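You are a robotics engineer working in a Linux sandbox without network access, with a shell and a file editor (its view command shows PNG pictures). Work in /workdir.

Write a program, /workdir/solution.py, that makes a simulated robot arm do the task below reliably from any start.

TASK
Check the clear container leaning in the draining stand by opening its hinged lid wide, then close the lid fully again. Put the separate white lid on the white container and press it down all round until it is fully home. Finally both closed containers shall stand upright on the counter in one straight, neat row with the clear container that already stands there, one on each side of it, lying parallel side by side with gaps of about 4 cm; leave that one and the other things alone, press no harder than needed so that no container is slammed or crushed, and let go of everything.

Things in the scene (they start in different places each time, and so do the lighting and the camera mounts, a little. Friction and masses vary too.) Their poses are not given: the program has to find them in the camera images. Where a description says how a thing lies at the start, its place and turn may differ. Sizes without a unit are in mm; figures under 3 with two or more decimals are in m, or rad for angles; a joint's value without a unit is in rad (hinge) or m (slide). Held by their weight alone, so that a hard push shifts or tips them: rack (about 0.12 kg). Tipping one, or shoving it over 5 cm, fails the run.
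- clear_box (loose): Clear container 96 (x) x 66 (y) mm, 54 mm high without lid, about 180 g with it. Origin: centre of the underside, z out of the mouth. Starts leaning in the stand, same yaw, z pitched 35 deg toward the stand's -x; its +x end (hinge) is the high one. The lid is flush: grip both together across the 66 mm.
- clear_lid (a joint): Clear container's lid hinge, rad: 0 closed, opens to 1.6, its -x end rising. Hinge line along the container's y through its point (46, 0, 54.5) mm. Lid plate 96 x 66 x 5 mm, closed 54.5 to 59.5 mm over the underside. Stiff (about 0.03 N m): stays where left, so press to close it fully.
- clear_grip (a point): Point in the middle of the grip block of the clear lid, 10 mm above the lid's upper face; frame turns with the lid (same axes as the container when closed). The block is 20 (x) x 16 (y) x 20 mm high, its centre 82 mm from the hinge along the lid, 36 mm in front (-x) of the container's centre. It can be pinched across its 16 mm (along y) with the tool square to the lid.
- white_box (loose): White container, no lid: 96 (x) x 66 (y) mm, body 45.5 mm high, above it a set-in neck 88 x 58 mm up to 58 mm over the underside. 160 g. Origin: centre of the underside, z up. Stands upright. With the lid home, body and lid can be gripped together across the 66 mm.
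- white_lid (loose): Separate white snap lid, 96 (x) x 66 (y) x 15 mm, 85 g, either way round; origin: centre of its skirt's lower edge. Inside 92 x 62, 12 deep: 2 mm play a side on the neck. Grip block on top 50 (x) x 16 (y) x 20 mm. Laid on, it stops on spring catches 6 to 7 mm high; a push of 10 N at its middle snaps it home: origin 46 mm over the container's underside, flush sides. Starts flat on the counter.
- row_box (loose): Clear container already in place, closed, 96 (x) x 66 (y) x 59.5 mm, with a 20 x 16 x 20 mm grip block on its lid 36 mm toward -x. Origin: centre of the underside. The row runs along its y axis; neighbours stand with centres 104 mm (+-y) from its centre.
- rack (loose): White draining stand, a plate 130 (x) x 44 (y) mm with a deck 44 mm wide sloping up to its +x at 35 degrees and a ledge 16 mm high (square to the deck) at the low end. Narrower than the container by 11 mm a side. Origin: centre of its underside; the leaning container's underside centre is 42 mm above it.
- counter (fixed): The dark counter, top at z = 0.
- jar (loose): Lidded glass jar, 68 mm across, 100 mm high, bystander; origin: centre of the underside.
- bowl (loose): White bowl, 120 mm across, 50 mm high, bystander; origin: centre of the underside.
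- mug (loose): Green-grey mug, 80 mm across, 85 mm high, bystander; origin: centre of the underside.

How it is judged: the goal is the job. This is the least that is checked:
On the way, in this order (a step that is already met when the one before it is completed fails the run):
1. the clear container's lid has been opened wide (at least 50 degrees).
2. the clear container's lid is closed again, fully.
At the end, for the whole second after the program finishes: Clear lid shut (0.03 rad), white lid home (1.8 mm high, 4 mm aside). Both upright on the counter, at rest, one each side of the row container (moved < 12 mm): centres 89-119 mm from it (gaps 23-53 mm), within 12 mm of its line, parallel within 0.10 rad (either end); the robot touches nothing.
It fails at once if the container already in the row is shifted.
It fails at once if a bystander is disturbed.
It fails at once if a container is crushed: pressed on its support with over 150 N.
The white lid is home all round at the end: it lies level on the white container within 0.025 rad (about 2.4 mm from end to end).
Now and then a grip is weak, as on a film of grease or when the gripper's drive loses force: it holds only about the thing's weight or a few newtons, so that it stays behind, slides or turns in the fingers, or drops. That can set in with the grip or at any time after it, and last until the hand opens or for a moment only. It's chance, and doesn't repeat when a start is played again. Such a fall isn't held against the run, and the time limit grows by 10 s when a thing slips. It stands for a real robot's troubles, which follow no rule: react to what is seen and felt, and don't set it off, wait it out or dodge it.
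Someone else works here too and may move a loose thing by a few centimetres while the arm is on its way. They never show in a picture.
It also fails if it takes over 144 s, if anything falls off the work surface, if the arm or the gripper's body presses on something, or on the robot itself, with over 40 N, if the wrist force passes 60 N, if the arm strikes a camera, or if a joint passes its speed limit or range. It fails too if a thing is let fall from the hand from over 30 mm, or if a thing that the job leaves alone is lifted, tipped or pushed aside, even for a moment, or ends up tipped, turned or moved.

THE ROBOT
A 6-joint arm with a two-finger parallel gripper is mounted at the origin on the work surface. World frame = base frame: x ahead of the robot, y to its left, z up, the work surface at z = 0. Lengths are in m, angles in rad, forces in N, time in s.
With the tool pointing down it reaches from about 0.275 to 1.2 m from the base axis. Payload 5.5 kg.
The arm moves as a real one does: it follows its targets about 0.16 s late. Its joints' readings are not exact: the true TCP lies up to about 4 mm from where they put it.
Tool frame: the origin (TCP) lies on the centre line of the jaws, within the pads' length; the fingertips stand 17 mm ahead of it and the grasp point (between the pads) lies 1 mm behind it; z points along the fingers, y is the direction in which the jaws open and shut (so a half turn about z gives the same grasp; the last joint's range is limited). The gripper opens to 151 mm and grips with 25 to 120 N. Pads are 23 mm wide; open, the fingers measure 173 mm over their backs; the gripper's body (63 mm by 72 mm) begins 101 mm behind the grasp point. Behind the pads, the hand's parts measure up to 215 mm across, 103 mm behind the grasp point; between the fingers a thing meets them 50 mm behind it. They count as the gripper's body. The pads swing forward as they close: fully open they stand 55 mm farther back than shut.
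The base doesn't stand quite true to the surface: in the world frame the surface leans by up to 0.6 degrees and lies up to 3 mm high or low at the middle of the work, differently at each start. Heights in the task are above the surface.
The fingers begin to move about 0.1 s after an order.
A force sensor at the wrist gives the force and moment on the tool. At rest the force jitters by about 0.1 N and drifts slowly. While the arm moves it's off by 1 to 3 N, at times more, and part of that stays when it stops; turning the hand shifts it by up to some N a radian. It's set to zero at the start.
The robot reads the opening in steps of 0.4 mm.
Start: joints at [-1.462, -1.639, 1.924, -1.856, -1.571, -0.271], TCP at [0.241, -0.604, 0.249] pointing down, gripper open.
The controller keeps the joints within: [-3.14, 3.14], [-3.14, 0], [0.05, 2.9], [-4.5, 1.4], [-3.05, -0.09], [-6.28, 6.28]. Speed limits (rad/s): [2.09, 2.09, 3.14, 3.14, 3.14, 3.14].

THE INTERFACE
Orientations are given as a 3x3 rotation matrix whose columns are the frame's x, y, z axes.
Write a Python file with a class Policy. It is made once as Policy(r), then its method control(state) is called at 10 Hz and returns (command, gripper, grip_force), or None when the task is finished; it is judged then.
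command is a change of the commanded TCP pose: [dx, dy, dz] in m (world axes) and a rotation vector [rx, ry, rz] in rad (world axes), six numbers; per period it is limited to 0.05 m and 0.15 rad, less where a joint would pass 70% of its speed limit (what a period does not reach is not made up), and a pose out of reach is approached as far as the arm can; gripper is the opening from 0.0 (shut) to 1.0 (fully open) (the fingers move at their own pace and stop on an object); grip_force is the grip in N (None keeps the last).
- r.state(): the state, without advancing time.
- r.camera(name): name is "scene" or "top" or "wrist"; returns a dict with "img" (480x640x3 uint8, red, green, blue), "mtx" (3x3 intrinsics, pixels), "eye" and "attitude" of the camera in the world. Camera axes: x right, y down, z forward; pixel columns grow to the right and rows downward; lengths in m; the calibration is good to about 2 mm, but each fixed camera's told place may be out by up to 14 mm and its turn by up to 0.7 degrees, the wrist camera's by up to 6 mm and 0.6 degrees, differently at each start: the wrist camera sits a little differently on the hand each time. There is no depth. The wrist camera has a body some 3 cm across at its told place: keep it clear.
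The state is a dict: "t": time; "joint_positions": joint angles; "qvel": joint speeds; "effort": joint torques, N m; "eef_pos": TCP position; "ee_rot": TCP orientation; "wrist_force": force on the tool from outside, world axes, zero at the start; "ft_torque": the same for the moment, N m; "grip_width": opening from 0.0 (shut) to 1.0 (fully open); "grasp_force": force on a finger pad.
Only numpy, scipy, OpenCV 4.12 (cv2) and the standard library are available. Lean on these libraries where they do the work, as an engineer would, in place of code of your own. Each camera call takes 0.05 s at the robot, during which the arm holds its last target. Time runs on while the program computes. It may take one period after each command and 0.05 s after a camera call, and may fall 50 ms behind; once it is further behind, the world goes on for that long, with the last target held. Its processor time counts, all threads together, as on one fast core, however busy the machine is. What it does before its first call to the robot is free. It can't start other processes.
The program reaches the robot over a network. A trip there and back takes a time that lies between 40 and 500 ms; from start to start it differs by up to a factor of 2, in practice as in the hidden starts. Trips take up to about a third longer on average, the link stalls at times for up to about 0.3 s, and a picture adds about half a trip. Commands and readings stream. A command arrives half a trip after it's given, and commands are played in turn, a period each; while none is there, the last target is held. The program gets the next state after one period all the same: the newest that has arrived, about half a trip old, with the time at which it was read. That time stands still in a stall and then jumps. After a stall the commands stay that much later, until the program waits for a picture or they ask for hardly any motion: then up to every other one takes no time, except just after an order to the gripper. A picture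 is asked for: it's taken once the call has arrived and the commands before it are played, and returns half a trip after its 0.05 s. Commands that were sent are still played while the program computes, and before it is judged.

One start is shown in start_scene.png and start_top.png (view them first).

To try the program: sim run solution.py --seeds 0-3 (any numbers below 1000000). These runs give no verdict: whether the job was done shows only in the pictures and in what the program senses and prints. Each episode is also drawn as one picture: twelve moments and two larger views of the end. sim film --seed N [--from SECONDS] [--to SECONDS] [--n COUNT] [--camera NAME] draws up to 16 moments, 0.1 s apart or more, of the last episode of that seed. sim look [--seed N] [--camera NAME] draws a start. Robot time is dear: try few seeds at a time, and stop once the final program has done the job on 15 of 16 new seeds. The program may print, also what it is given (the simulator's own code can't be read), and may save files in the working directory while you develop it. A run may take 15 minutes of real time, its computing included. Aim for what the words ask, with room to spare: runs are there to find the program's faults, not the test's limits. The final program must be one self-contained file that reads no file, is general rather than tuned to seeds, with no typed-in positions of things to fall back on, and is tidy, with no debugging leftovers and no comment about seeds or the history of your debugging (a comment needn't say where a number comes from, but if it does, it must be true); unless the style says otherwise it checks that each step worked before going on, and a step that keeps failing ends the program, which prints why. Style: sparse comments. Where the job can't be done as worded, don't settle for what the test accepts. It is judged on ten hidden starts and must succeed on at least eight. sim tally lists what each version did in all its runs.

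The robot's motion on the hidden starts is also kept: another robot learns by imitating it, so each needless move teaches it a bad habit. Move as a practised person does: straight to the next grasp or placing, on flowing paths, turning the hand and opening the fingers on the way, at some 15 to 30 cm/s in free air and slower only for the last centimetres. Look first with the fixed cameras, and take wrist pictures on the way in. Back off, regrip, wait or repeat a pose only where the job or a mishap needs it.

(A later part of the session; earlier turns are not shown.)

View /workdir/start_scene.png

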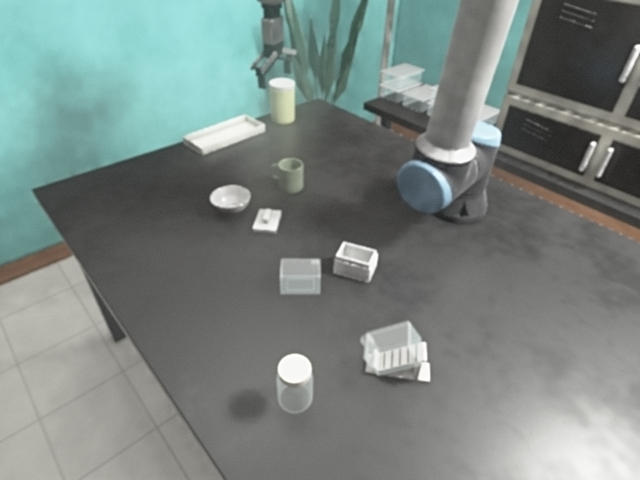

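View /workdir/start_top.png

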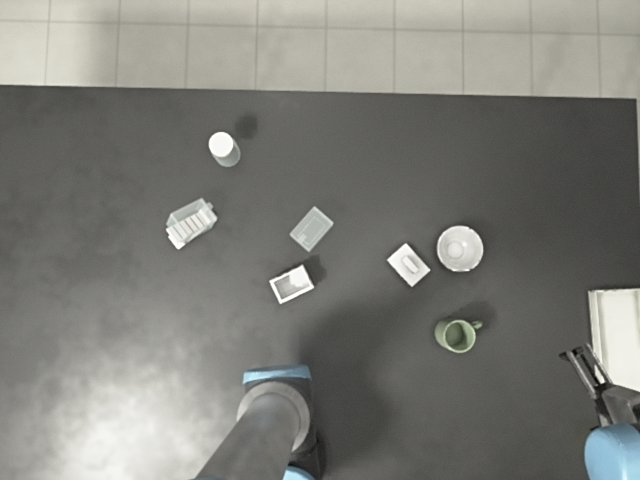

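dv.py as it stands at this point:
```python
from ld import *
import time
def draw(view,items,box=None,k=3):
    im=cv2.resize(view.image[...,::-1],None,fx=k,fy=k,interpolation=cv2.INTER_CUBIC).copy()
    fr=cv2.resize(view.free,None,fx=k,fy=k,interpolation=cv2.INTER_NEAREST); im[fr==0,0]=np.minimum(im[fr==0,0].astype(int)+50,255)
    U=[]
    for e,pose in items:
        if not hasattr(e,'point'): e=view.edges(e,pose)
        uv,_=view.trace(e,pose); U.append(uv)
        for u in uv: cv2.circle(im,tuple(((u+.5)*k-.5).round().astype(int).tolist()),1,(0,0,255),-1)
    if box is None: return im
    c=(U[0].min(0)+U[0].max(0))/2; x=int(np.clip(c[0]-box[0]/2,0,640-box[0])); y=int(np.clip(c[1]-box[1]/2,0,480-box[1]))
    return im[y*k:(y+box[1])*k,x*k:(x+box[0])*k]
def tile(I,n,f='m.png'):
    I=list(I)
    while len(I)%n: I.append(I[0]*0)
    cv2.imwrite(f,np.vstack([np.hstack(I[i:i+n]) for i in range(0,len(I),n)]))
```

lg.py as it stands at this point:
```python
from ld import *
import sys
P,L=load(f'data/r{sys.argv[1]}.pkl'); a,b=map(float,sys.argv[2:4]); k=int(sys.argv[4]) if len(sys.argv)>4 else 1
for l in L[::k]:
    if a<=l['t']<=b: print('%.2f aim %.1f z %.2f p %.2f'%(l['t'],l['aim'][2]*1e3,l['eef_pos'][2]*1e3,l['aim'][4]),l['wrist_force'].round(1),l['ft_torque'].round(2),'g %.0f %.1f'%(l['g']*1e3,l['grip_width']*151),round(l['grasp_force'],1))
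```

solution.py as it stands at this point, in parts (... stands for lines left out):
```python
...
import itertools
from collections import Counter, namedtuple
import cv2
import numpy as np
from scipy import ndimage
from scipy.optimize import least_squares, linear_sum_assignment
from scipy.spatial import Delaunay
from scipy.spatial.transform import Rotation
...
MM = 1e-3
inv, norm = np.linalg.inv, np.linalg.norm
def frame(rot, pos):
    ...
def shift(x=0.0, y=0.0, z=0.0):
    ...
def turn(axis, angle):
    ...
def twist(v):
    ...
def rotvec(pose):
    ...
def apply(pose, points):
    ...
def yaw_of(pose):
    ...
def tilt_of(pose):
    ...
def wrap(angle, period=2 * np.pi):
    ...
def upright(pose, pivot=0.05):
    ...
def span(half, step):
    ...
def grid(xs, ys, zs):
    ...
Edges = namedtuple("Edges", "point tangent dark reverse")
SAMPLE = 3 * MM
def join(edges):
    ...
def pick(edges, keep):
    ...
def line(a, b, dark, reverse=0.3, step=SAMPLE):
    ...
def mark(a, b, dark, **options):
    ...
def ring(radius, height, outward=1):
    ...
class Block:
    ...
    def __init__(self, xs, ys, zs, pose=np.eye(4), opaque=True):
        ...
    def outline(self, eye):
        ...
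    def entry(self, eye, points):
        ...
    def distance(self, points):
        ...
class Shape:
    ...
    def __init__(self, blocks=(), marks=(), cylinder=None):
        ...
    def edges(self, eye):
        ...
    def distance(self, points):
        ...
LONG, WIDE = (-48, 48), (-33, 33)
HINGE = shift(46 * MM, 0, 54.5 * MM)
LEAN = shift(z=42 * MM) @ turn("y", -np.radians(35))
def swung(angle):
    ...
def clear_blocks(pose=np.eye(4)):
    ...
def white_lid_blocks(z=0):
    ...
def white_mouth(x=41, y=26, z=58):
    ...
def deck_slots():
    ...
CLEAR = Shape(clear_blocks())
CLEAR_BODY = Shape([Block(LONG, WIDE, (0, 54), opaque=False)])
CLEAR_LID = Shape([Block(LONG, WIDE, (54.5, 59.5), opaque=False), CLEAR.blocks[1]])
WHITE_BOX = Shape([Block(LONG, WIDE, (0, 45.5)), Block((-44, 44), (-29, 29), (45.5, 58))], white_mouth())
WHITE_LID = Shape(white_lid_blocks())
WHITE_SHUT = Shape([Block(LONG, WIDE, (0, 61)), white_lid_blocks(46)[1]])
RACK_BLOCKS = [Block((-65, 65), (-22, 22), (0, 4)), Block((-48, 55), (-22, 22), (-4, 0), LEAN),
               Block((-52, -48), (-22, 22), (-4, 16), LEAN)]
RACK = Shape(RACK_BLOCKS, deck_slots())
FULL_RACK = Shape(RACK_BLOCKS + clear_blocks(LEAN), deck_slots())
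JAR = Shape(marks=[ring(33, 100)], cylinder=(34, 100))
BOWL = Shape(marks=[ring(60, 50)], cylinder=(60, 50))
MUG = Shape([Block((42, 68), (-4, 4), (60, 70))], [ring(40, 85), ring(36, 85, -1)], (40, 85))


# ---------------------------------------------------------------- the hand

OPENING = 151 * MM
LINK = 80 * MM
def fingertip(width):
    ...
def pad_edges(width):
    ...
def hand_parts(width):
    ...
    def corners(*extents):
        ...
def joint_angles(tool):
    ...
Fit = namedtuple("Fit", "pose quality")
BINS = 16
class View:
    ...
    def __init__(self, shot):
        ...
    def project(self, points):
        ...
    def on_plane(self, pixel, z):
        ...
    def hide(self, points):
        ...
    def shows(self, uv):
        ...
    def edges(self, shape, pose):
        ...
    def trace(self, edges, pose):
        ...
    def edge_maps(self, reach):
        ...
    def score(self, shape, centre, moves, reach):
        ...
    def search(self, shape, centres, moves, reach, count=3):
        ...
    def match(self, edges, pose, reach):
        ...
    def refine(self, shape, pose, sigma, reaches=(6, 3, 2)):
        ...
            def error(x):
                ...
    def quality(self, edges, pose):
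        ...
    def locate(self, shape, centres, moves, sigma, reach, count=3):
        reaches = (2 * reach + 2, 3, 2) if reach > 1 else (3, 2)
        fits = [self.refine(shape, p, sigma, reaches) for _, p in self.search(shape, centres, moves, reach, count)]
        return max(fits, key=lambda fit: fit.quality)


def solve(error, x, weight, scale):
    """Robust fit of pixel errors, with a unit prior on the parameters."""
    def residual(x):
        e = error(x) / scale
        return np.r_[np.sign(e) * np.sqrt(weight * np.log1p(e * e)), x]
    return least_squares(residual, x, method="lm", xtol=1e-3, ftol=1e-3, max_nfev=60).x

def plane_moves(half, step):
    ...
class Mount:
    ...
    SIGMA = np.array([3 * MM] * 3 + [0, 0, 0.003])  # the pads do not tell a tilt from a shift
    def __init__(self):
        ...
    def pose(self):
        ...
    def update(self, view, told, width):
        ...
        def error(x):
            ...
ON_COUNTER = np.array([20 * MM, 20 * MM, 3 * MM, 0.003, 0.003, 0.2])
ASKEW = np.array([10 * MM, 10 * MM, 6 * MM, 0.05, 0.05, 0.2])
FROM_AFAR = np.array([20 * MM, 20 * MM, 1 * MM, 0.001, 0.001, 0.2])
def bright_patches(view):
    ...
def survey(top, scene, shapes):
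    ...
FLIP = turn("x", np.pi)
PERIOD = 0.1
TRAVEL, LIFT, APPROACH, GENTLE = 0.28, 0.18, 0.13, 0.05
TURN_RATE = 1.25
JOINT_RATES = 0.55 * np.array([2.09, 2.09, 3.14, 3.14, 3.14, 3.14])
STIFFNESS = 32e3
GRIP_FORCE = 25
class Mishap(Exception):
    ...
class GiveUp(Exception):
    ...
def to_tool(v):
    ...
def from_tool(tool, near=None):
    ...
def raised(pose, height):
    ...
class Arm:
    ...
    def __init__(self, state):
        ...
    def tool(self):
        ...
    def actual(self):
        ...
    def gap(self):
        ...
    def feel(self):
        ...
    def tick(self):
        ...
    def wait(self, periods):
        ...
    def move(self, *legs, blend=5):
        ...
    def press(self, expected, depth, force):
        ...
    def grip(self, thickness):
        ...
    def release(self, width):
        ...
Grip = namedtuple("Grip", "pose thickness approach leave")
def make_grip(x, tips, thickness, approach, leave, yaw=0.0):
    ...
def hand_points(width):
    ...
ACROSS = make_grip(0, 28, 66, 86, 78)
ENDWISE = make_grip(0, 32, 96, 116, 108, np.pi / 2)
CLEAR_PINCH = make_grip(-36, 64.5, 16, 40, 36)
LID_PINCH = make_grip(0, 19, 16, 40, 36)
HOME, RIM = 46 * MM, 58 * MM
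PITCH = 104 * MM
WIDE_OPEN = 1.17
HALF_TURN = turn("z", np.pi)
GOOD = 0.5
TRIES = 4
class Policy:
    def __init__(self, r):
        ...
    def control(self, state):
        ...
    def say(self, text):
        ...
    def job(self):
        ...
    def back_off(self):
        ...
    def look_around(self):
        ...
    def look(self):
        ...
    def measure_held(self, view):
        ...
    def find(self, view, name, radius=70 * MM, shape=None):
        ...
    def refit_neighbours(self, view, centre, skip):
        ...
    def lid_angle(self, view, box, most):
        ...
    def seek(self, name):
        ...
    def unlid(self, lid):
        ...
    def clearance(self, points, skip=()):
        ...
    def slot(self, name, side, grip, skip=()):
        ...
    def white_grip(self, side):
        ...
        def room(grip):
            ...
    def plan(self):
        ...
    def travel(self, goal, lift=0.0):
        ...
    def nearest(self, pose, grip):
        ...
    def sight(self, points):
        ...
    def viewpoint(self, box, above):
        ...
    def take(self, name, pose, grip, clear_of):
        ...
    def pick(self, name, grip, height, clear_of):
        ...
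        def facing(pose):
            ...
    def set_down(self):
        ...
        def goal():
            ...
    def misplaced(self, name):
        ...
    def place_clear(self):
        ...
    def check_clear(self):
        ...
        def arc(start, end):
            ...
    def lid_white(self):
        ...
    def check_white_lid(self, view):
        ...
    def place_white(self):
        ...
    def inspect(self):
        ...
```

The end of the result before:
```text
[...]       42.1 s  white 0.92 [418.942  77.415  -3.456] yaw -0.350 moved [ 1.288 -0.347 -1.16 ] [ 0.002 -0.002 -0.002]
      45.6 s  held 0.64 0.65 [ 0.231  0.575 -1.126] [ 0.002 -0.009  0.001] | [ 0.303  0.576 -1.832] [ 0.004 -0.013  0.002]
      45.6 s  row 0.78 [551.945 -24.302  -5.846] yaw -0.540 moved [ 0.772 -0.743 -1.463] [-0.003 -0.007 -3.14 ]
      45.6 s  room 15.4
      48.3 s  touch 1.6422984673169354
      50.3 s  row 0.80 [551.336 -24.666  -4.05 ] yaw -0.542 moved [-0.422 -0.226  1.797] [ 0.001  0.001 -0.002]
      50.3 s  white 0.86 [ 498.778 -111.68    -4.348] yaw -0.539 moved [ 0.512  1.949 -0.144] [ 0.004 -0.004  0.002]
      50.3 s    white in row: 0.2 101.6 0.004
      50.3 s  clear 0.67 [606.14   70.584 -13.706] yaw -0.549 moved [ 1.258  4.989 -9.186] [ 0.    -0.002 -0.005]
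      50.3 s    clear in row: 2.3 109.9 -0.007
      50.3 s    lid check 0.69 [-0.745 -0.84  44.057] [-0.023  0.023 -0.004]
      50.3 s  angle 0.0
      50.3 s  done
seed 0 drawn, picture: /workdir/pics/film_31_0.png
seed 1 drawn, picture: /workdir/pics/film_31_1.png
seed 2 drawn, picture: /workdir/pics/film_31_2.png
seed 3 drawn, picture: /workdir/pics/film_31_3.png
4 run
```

```bash
cd /workdir; cat > rp.py <<'E'
from dv import *
import solution as S
from solution import *
def views(seed):
    """wrist views as the policy had them, with the poses it held at the following picture"""
    P,L=load(f'data/r{seed}.pkl'); W=[p for p in P if p['tag']=='wrist']; m=Mount(); V=[]
    for i,p in enumerate(W):
        v=View(p); st=p['state']; told=m.told if m.told is not None else inv(frame(st['ee_rot'],st['eef_pos']))@v.pose
        v.tool=v.pose@inv(told); gap=st['grip_width']*OPENING
        if not p['held'] and abs(gap-p['width'])<MM: m.update(v,told,p['width'])
        v.pose=m.pose
        for part in hand_parts(gap): v.hide(part)
        v.free0=v.free.copy(); v.mount=m.pose; v.mx=m.x*m.SIGMA; v.p=p; v.nxt=W[min(i+1,len(W)-1)]
        if p['held']:
            sh=dict(clear=CLEAR,lid=WHITE_LID,white=WHITE_SHUT)[p['held']]; v.hs=sh
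            for b in sh.blocks: v.hide(apply(p['in_hand'],b.corners))
        v.pose=v.tool@m.pose; V.append(v)
    return V,P,L
E
cat > t10.py <<'E'
from rp import *
for s,t in((2,34.3),(3,4.9)):
    V,P,L=views(s); w=V[1].p['poses']['white'][:3,3]
    for l in L:
        if abs(l['t']-t)<.45: print(s,l['t'],(l['eef_pos']-w),norm(l['eef_pos']-w),norm((l['eef_pos']-w)[:2]))
    print([v.p['state']['t'] for v in V])
V,P,L=views(1)
for v in V: print(v.mx*1e3)
I=[draw(V[2],[(CLEAR,V[3].p['poses']['row']),(CLEAR,V[2].tool@V[3].p['in_hand'])],(330,300),3),draw(V[5],[(WHITE_BOX,V[6].p['poses']['white'])],(330,300),3),
draw(V[3],[(CLEAR,V[4].p['poses']['clear'])],(330,300),3)]
V,P,L=views(3); I.append(draw(V[2],[(CLEAR,V[3].p['poses']['row']),(CLEAR,V[2].tool@V[3].p['in_hand'])],(330,300),3))
tile(I,2)
J=[]
for s in range(4):
    P,L=load(f'data/r{s}.pkl'); p=[p for p in P if p['tag']=='scene'][1]; v=View(p); b=p['poses']['clear']
    c=v.project(b[None,:3,3])[0].astype(int); J.append(cv2.resize(v.image[c[1]-75:c[1]+25,c[0]-50:c[0]+50,::-1],None,fx=4.5,fy=4.5,interpolation=cv2.INTER_CUBIC))
tile(J,4,'m2.png')
E
python3 t10.py; python3 lg.py 1 12.8 14.6; python3 lg.py 1 32.5 39 2
```

View /workdir/m.png

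View /workdir/m2.png

```text
2 33.85 [-0.0285  0.26    0.0449] 0.26541001733315805 0.2615814056816613
2 33.9333 [-0.0294  0.2535  0.0513] 0.260270559152926 0.2551746022460388
2 34.0167 [-0.0306  0.2438  0.0583] 0.2525143220873448 0.24568663713600133
2 34.1 [-0.0323  0.2312  0.0654] 0.24245725282712247 0.2334740518256773
2 34.2333 [-0.0357  0.2075  0.0759] 0.22375457399889784 0.21050567207741278
2 34.35 [-0.039   0.1852  0.0846] 0.20729009895141676 0.1892589234576218
[1.7583, 7.5, 14.575, 20.2833, 31.075, 35.1083, 46.2333, 50.0583, 55.4917]
3 4.5 [-0.0427 -0.3314  0.2127] 0.39607695255307973 0.3341242231099696
3 4.5833 [-0.0333 -0.3106  0.2094] 0.37603967868412524 0.3123616752481389
3 4.6917 [-0.0211 -0.2835  0.2051] 0.3505535930374767 0.2843226853839401
3 4.7917 [-0.0098 -0.2586  0.2011] 0.32770707642837626 0.25876400291371776
3 4.9 [ 0.0024 -0.2315  0.1968] 0.3038446770141387 0.23152993038230532
3 5.0 [ 0.0136 -0.2065  0.1928] 0.282832643447769 0.2069685722148513
3 5.075 [ 0.0221 -0.1878  0.1898] 0.2678559903973074 0.18904498660041033
3 5.1917 [ 0.0352 -0.1585  0.1851] 0.24621367024952254 0.16239132333133893
3 5.2667 [ 0.0435 -0.1397  0.182 ] 0.23359424813269458 0.1463746413549018
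[1.5, 6.425, 12.4417, 18.3833, 28.3, 31.9833, 42.1417, 45.6167, 50.2917]
[ 5.298  -2.3035  1.3468  0.      0.     -0.5527]
[ 5.3002 -2.3117  1.3678  0.      0.     -0.6572]
[ 5.3002 -2.3117  1.3678  0.      0.     -0.6572]
[ 5.3087 -2.3522  1.3454  0.      0.     -0.8836]
[ 5.3574 -2.406   1.3386  0.      0.     -0.8181]
[ 5.3574 -2.406   1.3386  0.      0.     -0.8181]
[ 5.3574 -2.406   1.3386  0.      0.     -0.8181]
[ 5.336  -2.4099  1.3159  0.      0.     -0.9763]
[ 5.336  -2.4099  1.3159  0.      0.     -0.9763]
[ 5.3677 -2.457   1.3926  0.      0.     -1.0214]
12.85 aim 33.3 z 99.19 p 0.00 [-0.6  3.  -1.2] [0.02 0.   0.05] g 0 65.6 31.8
12.98 aim 32.6 z 86.55 p 0.00 [-0.2  1.3 -0.8] [-0.01 -0.03  0.02] g 0 65.6 31.8
13.07 aim 32.6 z 76.23 p 0.00 [-0.8  3.4 -1.5] [-0.01 -0.01  0.05] g 0 65.6 31.8
13.18 aim 32.6 z 63.62 p 0.00 [-0.7  3.6 -1.3] [ 0.01 -0.01  0.04] g 0 65.6 31.8
13.28 aim 32.6 z 52.88 p 0.00 [-0.1  3.7 -2.3] [0.03 0.01 0.03] g 0 65.6 31.8
13.38 aim 32.6 z 44.20 p 0.00 [-1.   3.4 -2.9] [0.04 0.01 0.03] g 0 65.6 31.8
13.47 aim 32.6 z 38.59 p 0.00 [-1.4  2.4 -2.2] [0.05 0.02 0.04] g 0 65.6 31.8
13.57 aim 35.4 z 35.52 p 0.00 [-5.6  4.  23.5] [0.5  2.77 0.  ] g 0 65.6 33.9
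13.65 aim 35.4 z 35.47 p 0.00 [-6.9  4.9 31.9] [0.85 3.84 0.  ] g 78 65.6 34.6
13.77 aim 35.4 z 35.41 p 0.00 [-8.1  5.2 35.8] [ 0.97  4.31 -0.01] g 78 65.6 34.9
13.88 aim 35.4 z 35.40 p 0.00 [-8.4  5.2 36.6] [1.  4.4 0. ] g 78 65.6 35.0
13.97 aim 37.6 z 35.40 p 0.00 [-8.4  5.2 36.9] [ 1.02  4.49 -0.01] g 78 65.6 35.0
14.07 aim 43.6 z 35.40 p 0.00 [-8.7  5.5 37.1] [ 1.03  4.54 -0.  ] g 78 65.6 35.0
14.18 aim 53.7 z 35.55 p 0.00 [-2.4  3.8 23.1] [0.24 1.55 0.02] g 78 65.6 33.9
14.20 aim 65.4 z 35.63 p 0.00 [ 1.3  2.7 14.4] [-0.22 -0.25  0.04] g 78 65.6 33.2
14.29 aim 76.0 z 35.63 p 0.00 [-1.2  3.5  0.4] [0.09 0.06 0.04] g 78 68.2 0.0
14.47 aim 83.0 z 35.35 p 0.00 [-1.1  3.  -0.2] [0.04 0.   0.04] g 78 78.1 0.0
14.57 aim 86.6 z 35.58 p 0.00 [-1.2  2.9 -0.4] [0.03 0.02 0.04] g 78 78.1 0.0
32.67 aim 95.4 z 110.12 p 0.00 [-2.3  1.  -0.8] [ 0.15  0.09 -0.01] g 0 14.3 25.6
32.87 aim 95.4 z 102.52 p 0.00 [-2.2  1.2 -0.1] [ 0.11  0.08 -0.01] g 0 14.3 25.6
33.07 aim 94.8 z 96.98 p 0.00 [-2.5  0.6 -0.8] [ 0.03  0.03 -0.  ] g 0 14.3 25.6
33.27 aim 93.7 z 95.47 p 0.00 [-1.9  0.3 -0.7] [ 0.01  0.03 -0.01] g 0 14.3 25.6
33.43 aim 93.1 z 95.33 p 0.00 [-2.2  0.4 -0.6] [ 0.01  0.01 -0.  ] g 0 14.3 25.6
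33.67 aim 93.0 z 95.19 p 0.00 [-2.1  0.5 -0.7] [0.01 0.02 0.  ] g 0 14.3 25.6
33.87 aim 92.2 z 94.38 p 0.00 [-2.1  0.5 -0.8] [ 0.    0.01 -0.02] g 0 14.3 25.6
34.08 aim 91.4 z 93.57 p 0.00 [-2.1  0.7  2.8] [ 0.26  0.26 -0.04] g 0 14.3 26.0
34.23 aim 91.2 z 93.38 p 0.00 [-2.7  1.2  4.4] [ 0.4   0.52 -0.05] g 0 14.3 26.2
34.48 aim 90.8 z 93.05 p 0.00 [-2.6  1.2  7. ] [ 0.47  0.66 -0.07] g 0 14.3 26.6
34.68 aim 90.3 z 92.48 p 0.00 [-1.5  1.6  8.3] [ 0.48  0.21 -0.06] g 0 14.3 26.8
34.87 aim 89.8 z 92.04 p 0.00 [-0.6  1.4  7.9] [ 0.38 -0.14 -0.05] g 0 14.3 26.8
35.08 aim 89.6 z 91.83 p 0.00 [-0.5  1.8  9.1] [ 0.53 -0.1  -0.04] g 0 14.3 26.9
35.22 aim 89.4 z 91.62 p 0.00 [-0.6  1.6  8.8] [ 0.45 -0.21 -0.05] g 0 14.3 26.9
35.45 aim 88.8 z 91.03 p 0.00 [-0.4  1.6  8.7] [ 0.35 -0.32 -0.03] g 0 14.3 26.9
35.67 aim 88.4 z 90.58 p 0.00 [-0.3  1.4  8.8] [ 0.3  -0.31 -0.02] g 0 14.3 26.9
35.86 aim 88.2 z 90.36 p 0.00 [-0.4  1.4  9. ] [ 0.25 -0.31 -0.03] g 0 14.3 27.0
36.08 aim 87.8 z 90.02 p 0.00 [-0.3  1.2  9.2] [ 0.24 -0.31 -0.01] g 0 14.3 27.0
36.23 aim 87.4 z 89.62 p 0.00 [-0.4  1.2  8.6] [ 0.2  -0.32 -0.01] g 0 14.3 27.0
36.48 aim 86.9 z 89.10 p 0.00 [-0.3  1.2  8.7] [ 0.2  -0.33 -0.01] g 0 14.3 27.0
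36.68 aim 86.6 z 88.85 p 0.00 [-0.4  1.1  8.7] [ 0.18 -0.32 -0.  ] g 0 14.3 27.0
36.88 aim 86.2 z 88.44 p 0.00 [-0.2  0.9  8.7] [ 0.15 -0.33 -0.01] g 0 14.3 27.1
37.03 aim 85.9 z 88.10 p 0.00 [-0.2  0.9  8.5] [ 0.18 -0.34  0.  ] g 0 14.3 27.1
37.27 aim 85.3 z 87.51 p 0.00 [-0.2  1.   8.4] [ 0.13 -0.35  0.  ] g 0 14.3 27.1
37.48 aim 84.2 z 86.37 p 0.00 [-1.4  0.6 -0.7] [ 0.08 -0.16  0.  ] g 0 14.3 25.9
37.63 aim 83.9 z 86.09 p 0.00 [-1.5  0.7 -0.6] [ 0.07 -0.15 -0.  ] g 0 14.3 25.9
37.80 aim 83.6 z 85.75 p 0.00 [-1.6  0.7 -0.6] [ 0.07 -0.14 -0.01] g 0 14.3 25.9
37.99 aim 82.9 z 85.12 p 0.00 [-2.4  0.7  1.9] [ 0.11  0.05 -0.  ] g 0 14.3 26.2
38.26 aim 82.6 z 84.60 p 0.00 [-4.5  1.1  9.5] [0.32 0.78 0.02] g 0 14.3 27.2
38.46 aim 82.5 z 84.45 p 0.00 [-5.   1.1 13. ] [0.4  0.99 0.02] g 0 14.3 27.7
38.67 aim 86.1 z 84.30 p 0.00 [-6.1  1.7 19. ] [0.62 1.36 0.01] g 0 14.3 28.5
38.88 aim 101.6 z 84.15 p 0.00 [-7.   1.9 24.6] [ 0.81  1.77 -0.  ] g 0 14.3 29.2
```

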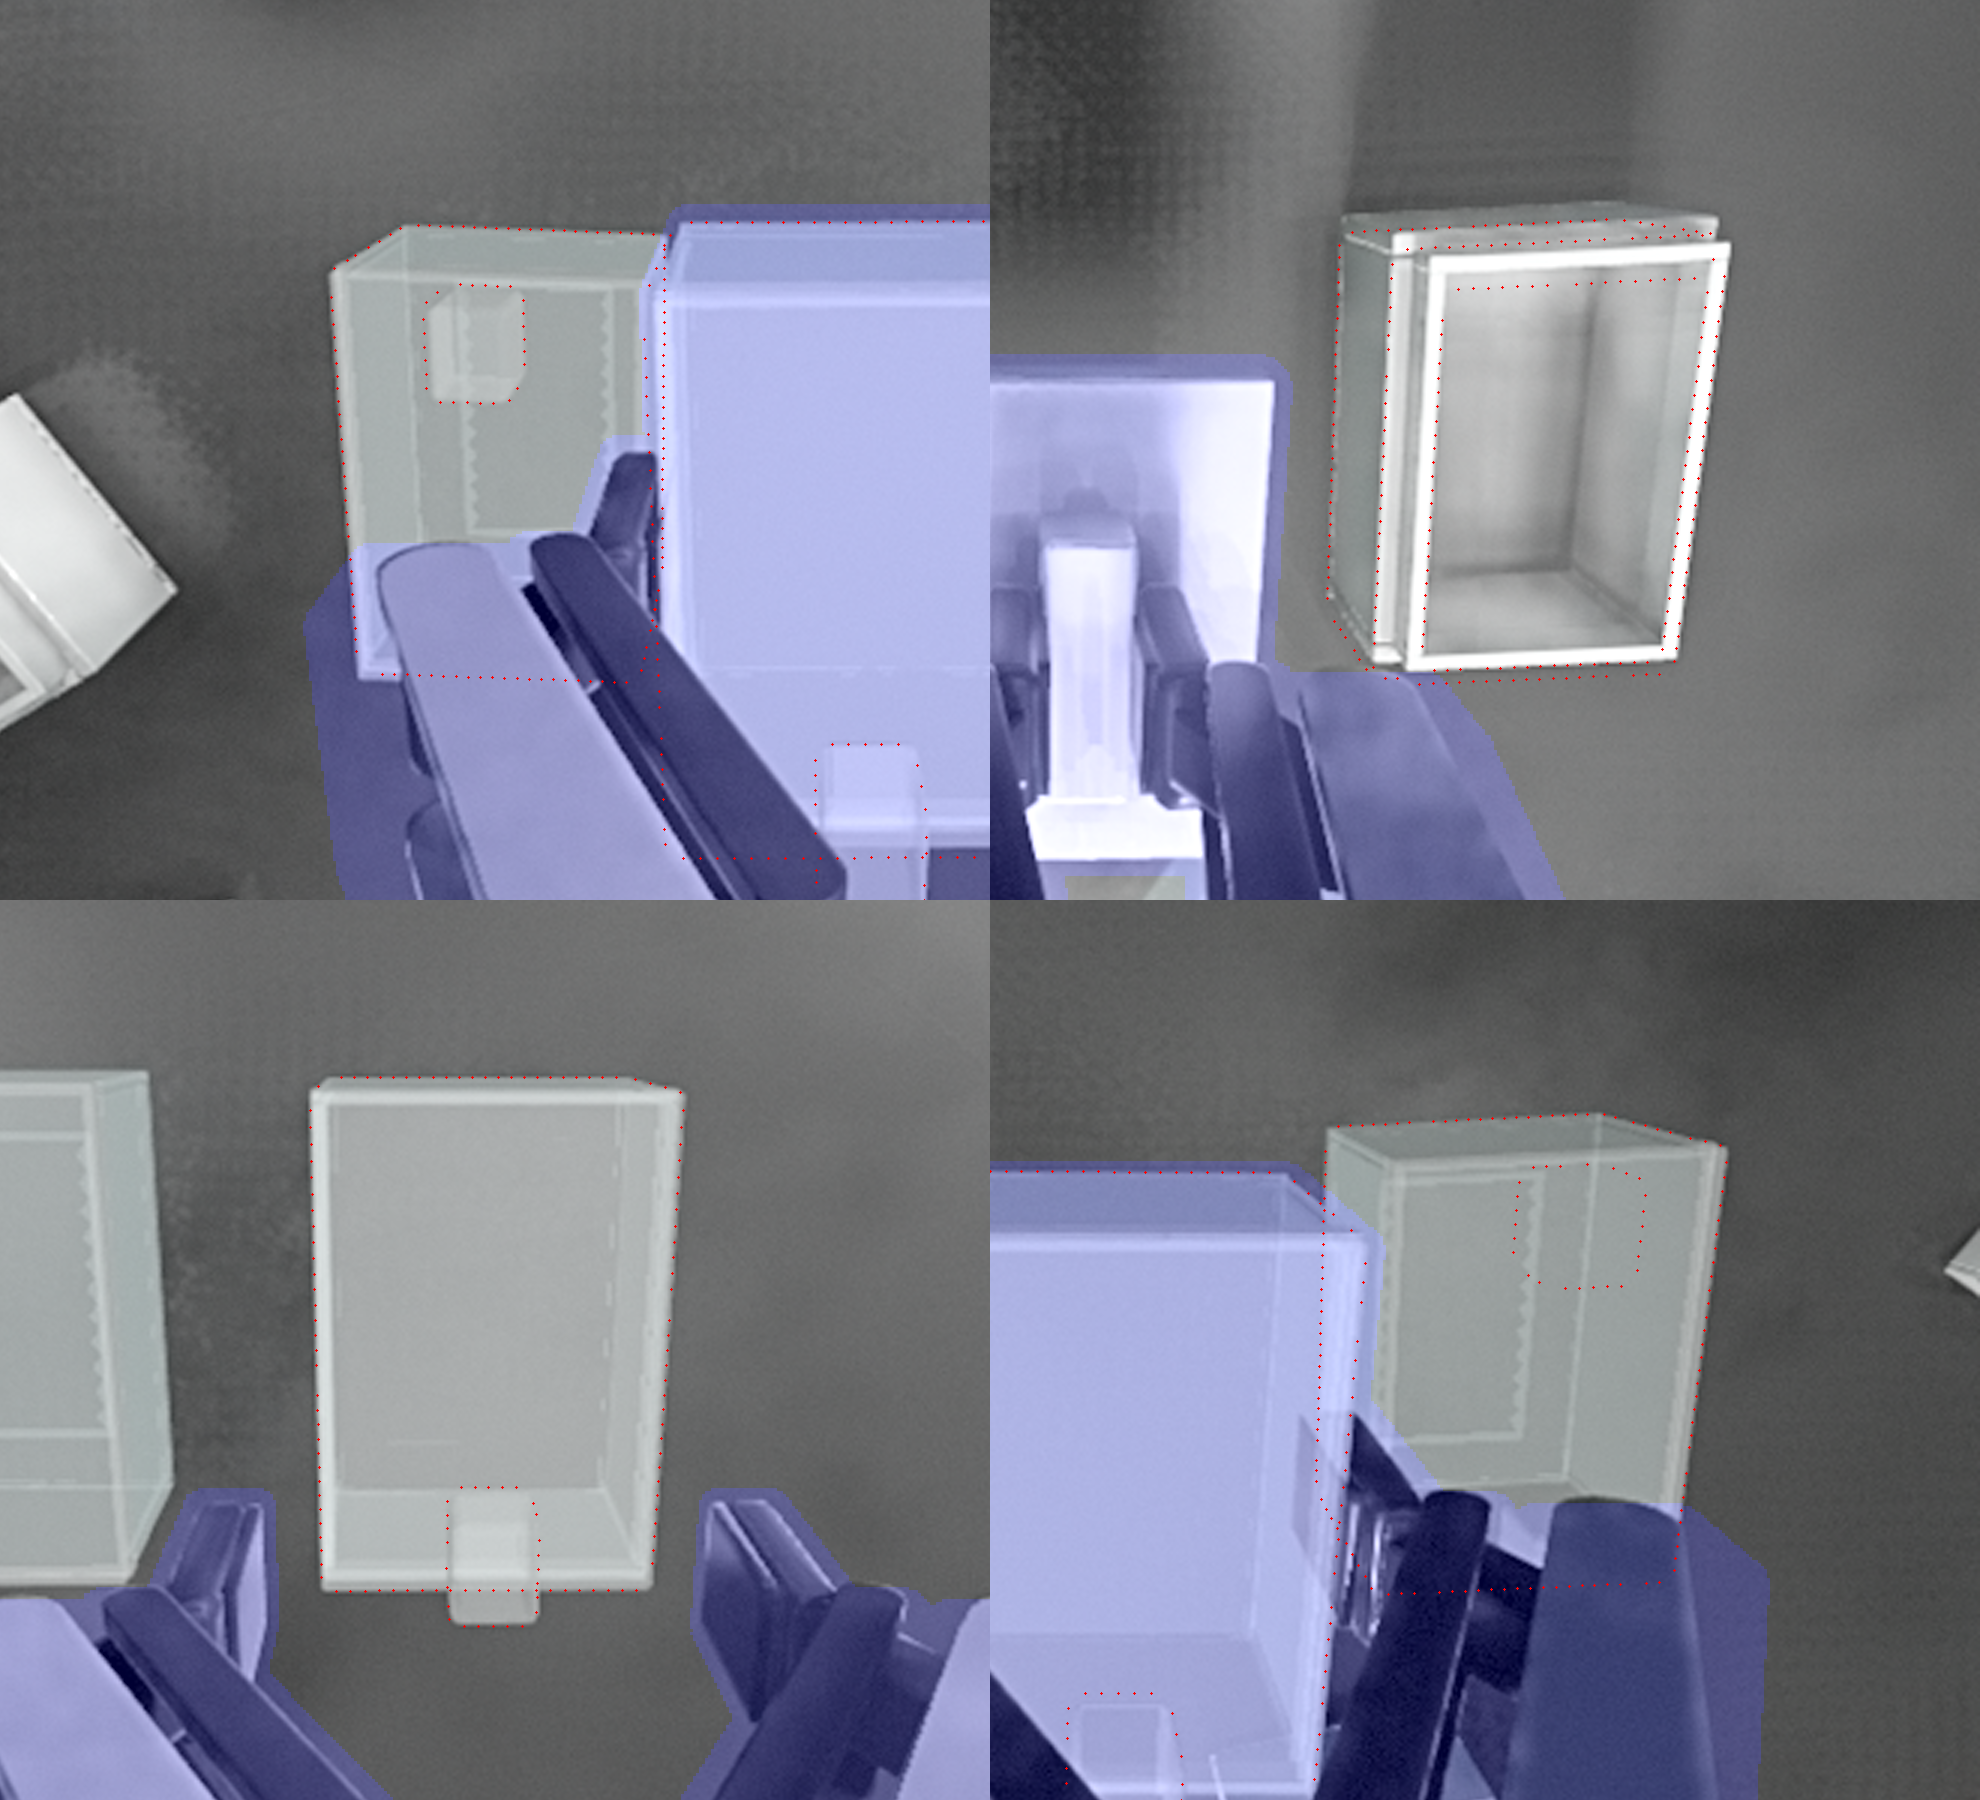

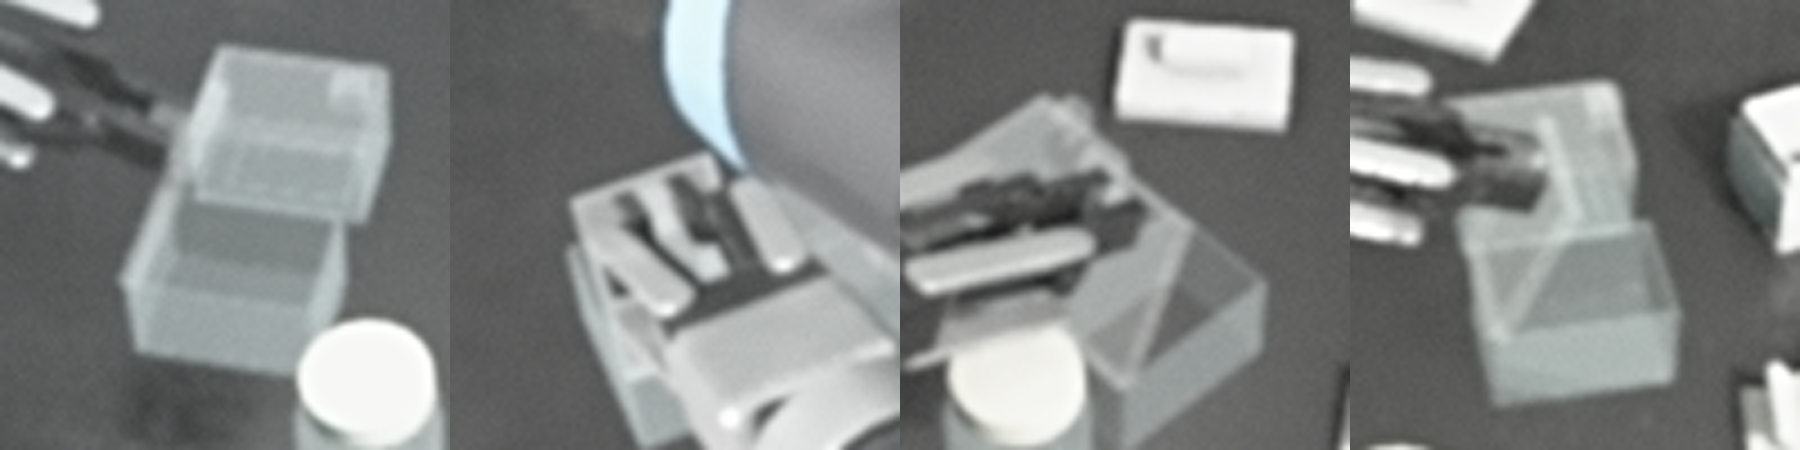

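```bash
cd /workdir; python3 - <<'E'
s=open('p1_vision.py').read()
def rep(a,b):
    global s
    assert a in s,a
    s=s.replace(a,b)
rep('''        return max(fits, key=lambda fit: fit.quality)
''','''        return max(fits, key=lambda fit: fit.quality)

    def polish(self, shape, fit, sigma):
        """Restart from close by, in case the fit has settled on an edge parallel to the right one."""
        edges, sight = self.edges(shape, fit.pose), fit.pose[:3, 3] - self.pose[:3, 3]
        steps = [fit.pose[:3, 0] * 4 * MM, fit.pose[:3, 1] * 4 * MM, sight * 0.02]
        starts = [shift(*(s * step)) @ fit.pose for step in steps for s in (-1, 1)]
        starts.sort(key=lambda pose: -self.quality(edges, pose))
        return max([fit] + [self.refine(shape, pose, sigma, (3, 2)) for pose in starts[:3]], key=lambda f: f.quality)
''')
rep("ring(33, 100)","ring(30.5, 100)")
open('p1_vision.py','w').write(s)
E
cat p1_vision.py p2_task.py > solution.py
cat > t11.py <<'E'
from rp import *
rng=np.random.default_rng(0)
for s in range(4):
    V,P,L=views(s)
    for v in V[1:]:
        for n,sh in (('white',WHITE_BOX if 'lid' in v.p['poses'] else WHITE_SHUT),('row',CLEAR),('clear',CLEAR),('lid',WHITE_LID),('jar',JAR),('bowl',BOWL),('mug',MUG)):
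            if n not in v.nxt['poses'] or n not in v.p['poses'] or n in(v.p['held'],v.nxt['held']) and n!='lid' or n==v.p['held']: continue
            g=v.nxt['poses'][n]; share=v.shows(v.project(apply(g,v.edges(sh,g).point))).mean()
            if share<.6 or tilt_of(g)>.1: continue
            A=[];B=[]
            for k in range(6):
                c=shift(*rng.normal(0,[.008,.008,.003]))@upright(g)@turn('z',rng.normal(0,.04))
                sg=FROM_AFAR if sh.cylinder else ON_COUNTER
                f=v.locate(sh,[c@turn('z',a) for a in span(.16,.08)],plane_moves(.04,.005),sg,2,2); A.append([*f.pose[:3,3]*1e3,f.quality])
                f=v.polish(sh,f,sg); B.append([*f.pose[:3,3]*1e3,f.quality])
            A,B=np.array(A),np.array(B)
            print(s,'%.0f'%v.p['state']['t'],n,'%.2f'%share,np.ptp(A,0).round(2),np.ptp(B,0).round(2),np.median(B,0).round(2))
E
python3 t11.py
```

```text
0 16 row 0.86 [0.1  0.06 0.11 0.  ] [0.1  0.06 0.11 0.  ] [661.75 -81.86  -1.16   0.77]
0 16 clear 1.00 [1.83 1.97 0.13 0.19] [0.03 0.01 0.14 0.  ] [742.8  -15.14   0.18   0.8 ]
0 26 lid 0.88 [0.05 0.01 0.1  0.  ] [0.09 0.03 0.18 0.  ] [ 424.41 -139.41    3.12    0.78]
0 30 white 0.97 [0.   0.03 0.08 0.  ] [0.   0.03 0.08 0.  ] [ 533.91 -306.41    0.3     0.81]
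0 42 row 0.82 [0.01 0.01 0.07 0.  ] [0.   0.01 0.05 0.  ] [663.63 -81.89   0.66   0.78]
0 47 white 0.96 [0.05 0.02 0.19 0.  ] [0.04 0.06 0.1  0.  ] [ 583.93 -145.63    0.81    0.88]
0 47 row 0.93 [0.01 0.01 0.11 0.  ] [0.02 0.04 0.26 0.  ] [662.93 -81.98   0.33   0.8 ]
0 47 clear 1.00 [0.06 0.18 0.23 0.  ] [0.11 0.15 0.23 0.  ] [745.78 -14.67   0.94   0.75]
1 12 white 0.63 [0.18 0.12 0.32 0.01] [0.53 0.45 1.2  0.01] [516.1  -60.99  -1.3    0.76]
1 12 lid 0.76 [0.64 0.54 0.82 0.  ] [0.21 0.16 0.26 0.  ] [ 521.35 -225.16   -0.77    0.84]
1 16 row 1.00 [0.03 0.05 0.06 0.  ] [0.03 0.05 0.06 0.  ] [682.83 -47.06  -4.72   0.79]
1 16 clear 1.00 [0.61 2.65 0.09 0.22] [0.04 0.08 0.04 0.  ] [784.68 -74.27  -5.39   0.83]
1 16 lid 0.90 [0.16 0.11 0.18 0.  ] [0.03 0.02 0.04 0.  ] [ 521.37 -225.39   -1.13    0.81]
1 26 lid 0.91 [0.02 0.23 0.34 0.01] [0.03 0.44 0.71 0.01] [ 522.07 -227.1    -0.27    0.78]
1 26 mug 0.83 [5.95 8.61 9.8  0.1 ] [3.4  4.67 5.34 0.05] [ 336.74 -375.08   -2.11    0.56]
1 31 white 0.98 [3.74 1.51 0.58 0.2 ] [0.1  0.06 0.05 0.  ] [517.84 -62.66  -0.94   0.86]
1 40 white 0.84 [3.58 0.97 0.9  0.13] [0.04 0.12 0.07 0.  ] [517.35 -62.71  -0.11   0.82]
1 55 row 0.72 [0.03 0.01 0.09 0.  ] [0.01 0.01 0.01 0.  ] [685.24 -47.1   -3.88   0.81]
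1 60 white 0.96 [0.02 0.01 0.08 0.  ] [0.   0.01 0.01 0.  ] [584.93 -20.73  -2.36   0.84]
1 60 row 0.95 [0.05 0.04 0.33 0.  ] [0.05 0.04 0.33 0.  ] [684.86 -46.45  -4.66   0.79]
1 60 clear 1.00 [2.91 2.53 8.66 0.04] [3.24 2.94 9.86 0.01] [786.64 -73.45  -5.83   0.63]
2 8 lid 0.72 [0.41 0.3  0.9  0.  ] [0.47 0.35 1.05 0.  ] [492.78  -7.41  -5.33   0.91]
2 15 jar 1.00 [0.22 0.06 7.27 0.8 ] [0.05 0.03 2.94 0.14] [757.36 135.25  -8.81   0.92]
2 20 row 0.90 [0.01 0.03 0.06 0.  ] [0.01 0.03 0.06 0.  ] [653.71  13.13  -3.32   0.74]
2 20 clear 1.00 [0.08 0.04 0.07 0.  ] [0.08 0.04 0.07 0.  ] [654.5  116.99  -2.28   0.84]
2 31 row 0.68 [0.01 0.01 0.04 0.  ] [0.01 0.01 0.04 0.  ] [655.32  12.38  -2.98   0.8 ]
2 31 clear 0.76 [0.04 0.08 0.21 0.  ] [0.04 0.08 0.19 0.  ] [656.92 116.55  -1.96   0.55]
2 31 lid 0.89 [0.03 0.01 0.17 0.  ] [0.01 0.   0.02 0.  ] [495.61  -8.39  -0.42   0.79]
2 35 white 1.00 [0.01 0.03 0.07 0.  ] [0.01 0.03 0.07 0.  ] [ 528.21 -283.35   -2.49    0.74]
2 50 row 0.84 [0.11 0.04 0.14 0.  ] [0.11 0.04 0.14 0.  ] [655.74  13.9   -3.99   0.8 ]
2 55 white 0.96 [0.07 0.02 0.11 0.  ] [0.22 0.03 0.13 0.  ] [656.33 -89.74  -1.36   0.81]
2 55 row 0.93 [0.01 0.01 0.12 0.  ] [0.   0.01 0.02 0.  ] [655.46  13.26  -2.32   0.81]
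2 55 clear 1.00 [ 3.99  2.59 10.38  0.02] [ 4.14  2.63 10.75  0.01] [656.89 117.71  -2.64   0.72]
2 55 jar 0.60 [0.81 3.34 6.24 0.56] [0.2  2.65 4.96 0.08] [760.12 140.16 -10.79   0.83]
3 6 white 0.92 [0.06 0.01 0.1  0.  ] [0.06 0.01 0.03 0.  ] [417.4   77.34  -3.53   0.79]
3 18 row 0.83 [0.01 0.01 0.04 0.  ] [0.01 0.01 0.04 0.  ] [550.62 -24.12  -5.68   0.74]
3 18 clear 1.00 [1.99 0.83 2.84 0.09] [2.02 0.91 2.65 0.08] [604.89  65.65  -4.68   0.79]
3 28 row 0.74 [0.04 0.11 0.15 0.  ] [0.04 0.11 0.15 0.  ] [554.   -22.06  -6.87   0.49]
3 28 clear 0.76 [0.03 0.09 0.09 0.  ] [0.04 0.13 0.13 0.  ] [611.69  71.08  -6.01   0.53]
3 28 lid 0.95 [0.01 0.01 0.03 0.  ] [0.   0.   0.01 0.  ] [ 481.36 -191.93   -4.71    0.92]
3 32 white 1.00 [0.02 0.03 0.08 0.  ] [0.02 0.03 0.08 0.  ] [418.06  78.26  -2.27   0.81]
3 46 row 0.77 [5.63 3.63 1.03 0.08] [0.17 0.16 0.29 0.  ] [551.94 -24.29  -5.92   0.78]
3 46 clear 0.66 [ 3.76 10.75 16.    0.1 ] [ 3.  14.1 23.   0.1] [607.92  65.49  -1.56   0.56]
3 50 white 0.95 [0.01 0.02 0.06 0.  ] [0.05 0.02 0.12 0.  ] [ 498.79 -111.69   -4.41    0.86]
3 50 row 0.93 [2.42 1.4  0.62 0.13] [0.01 0.06 0.02 0.  ] [551.35 -24.61  -4.07   0.8 ]
3 50 clear 1.00 [1.63 3.87 9.51 0.02] [0.11 0.12 0.2  0.  ] [607.82  66.73  -4.24   0.69]
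```

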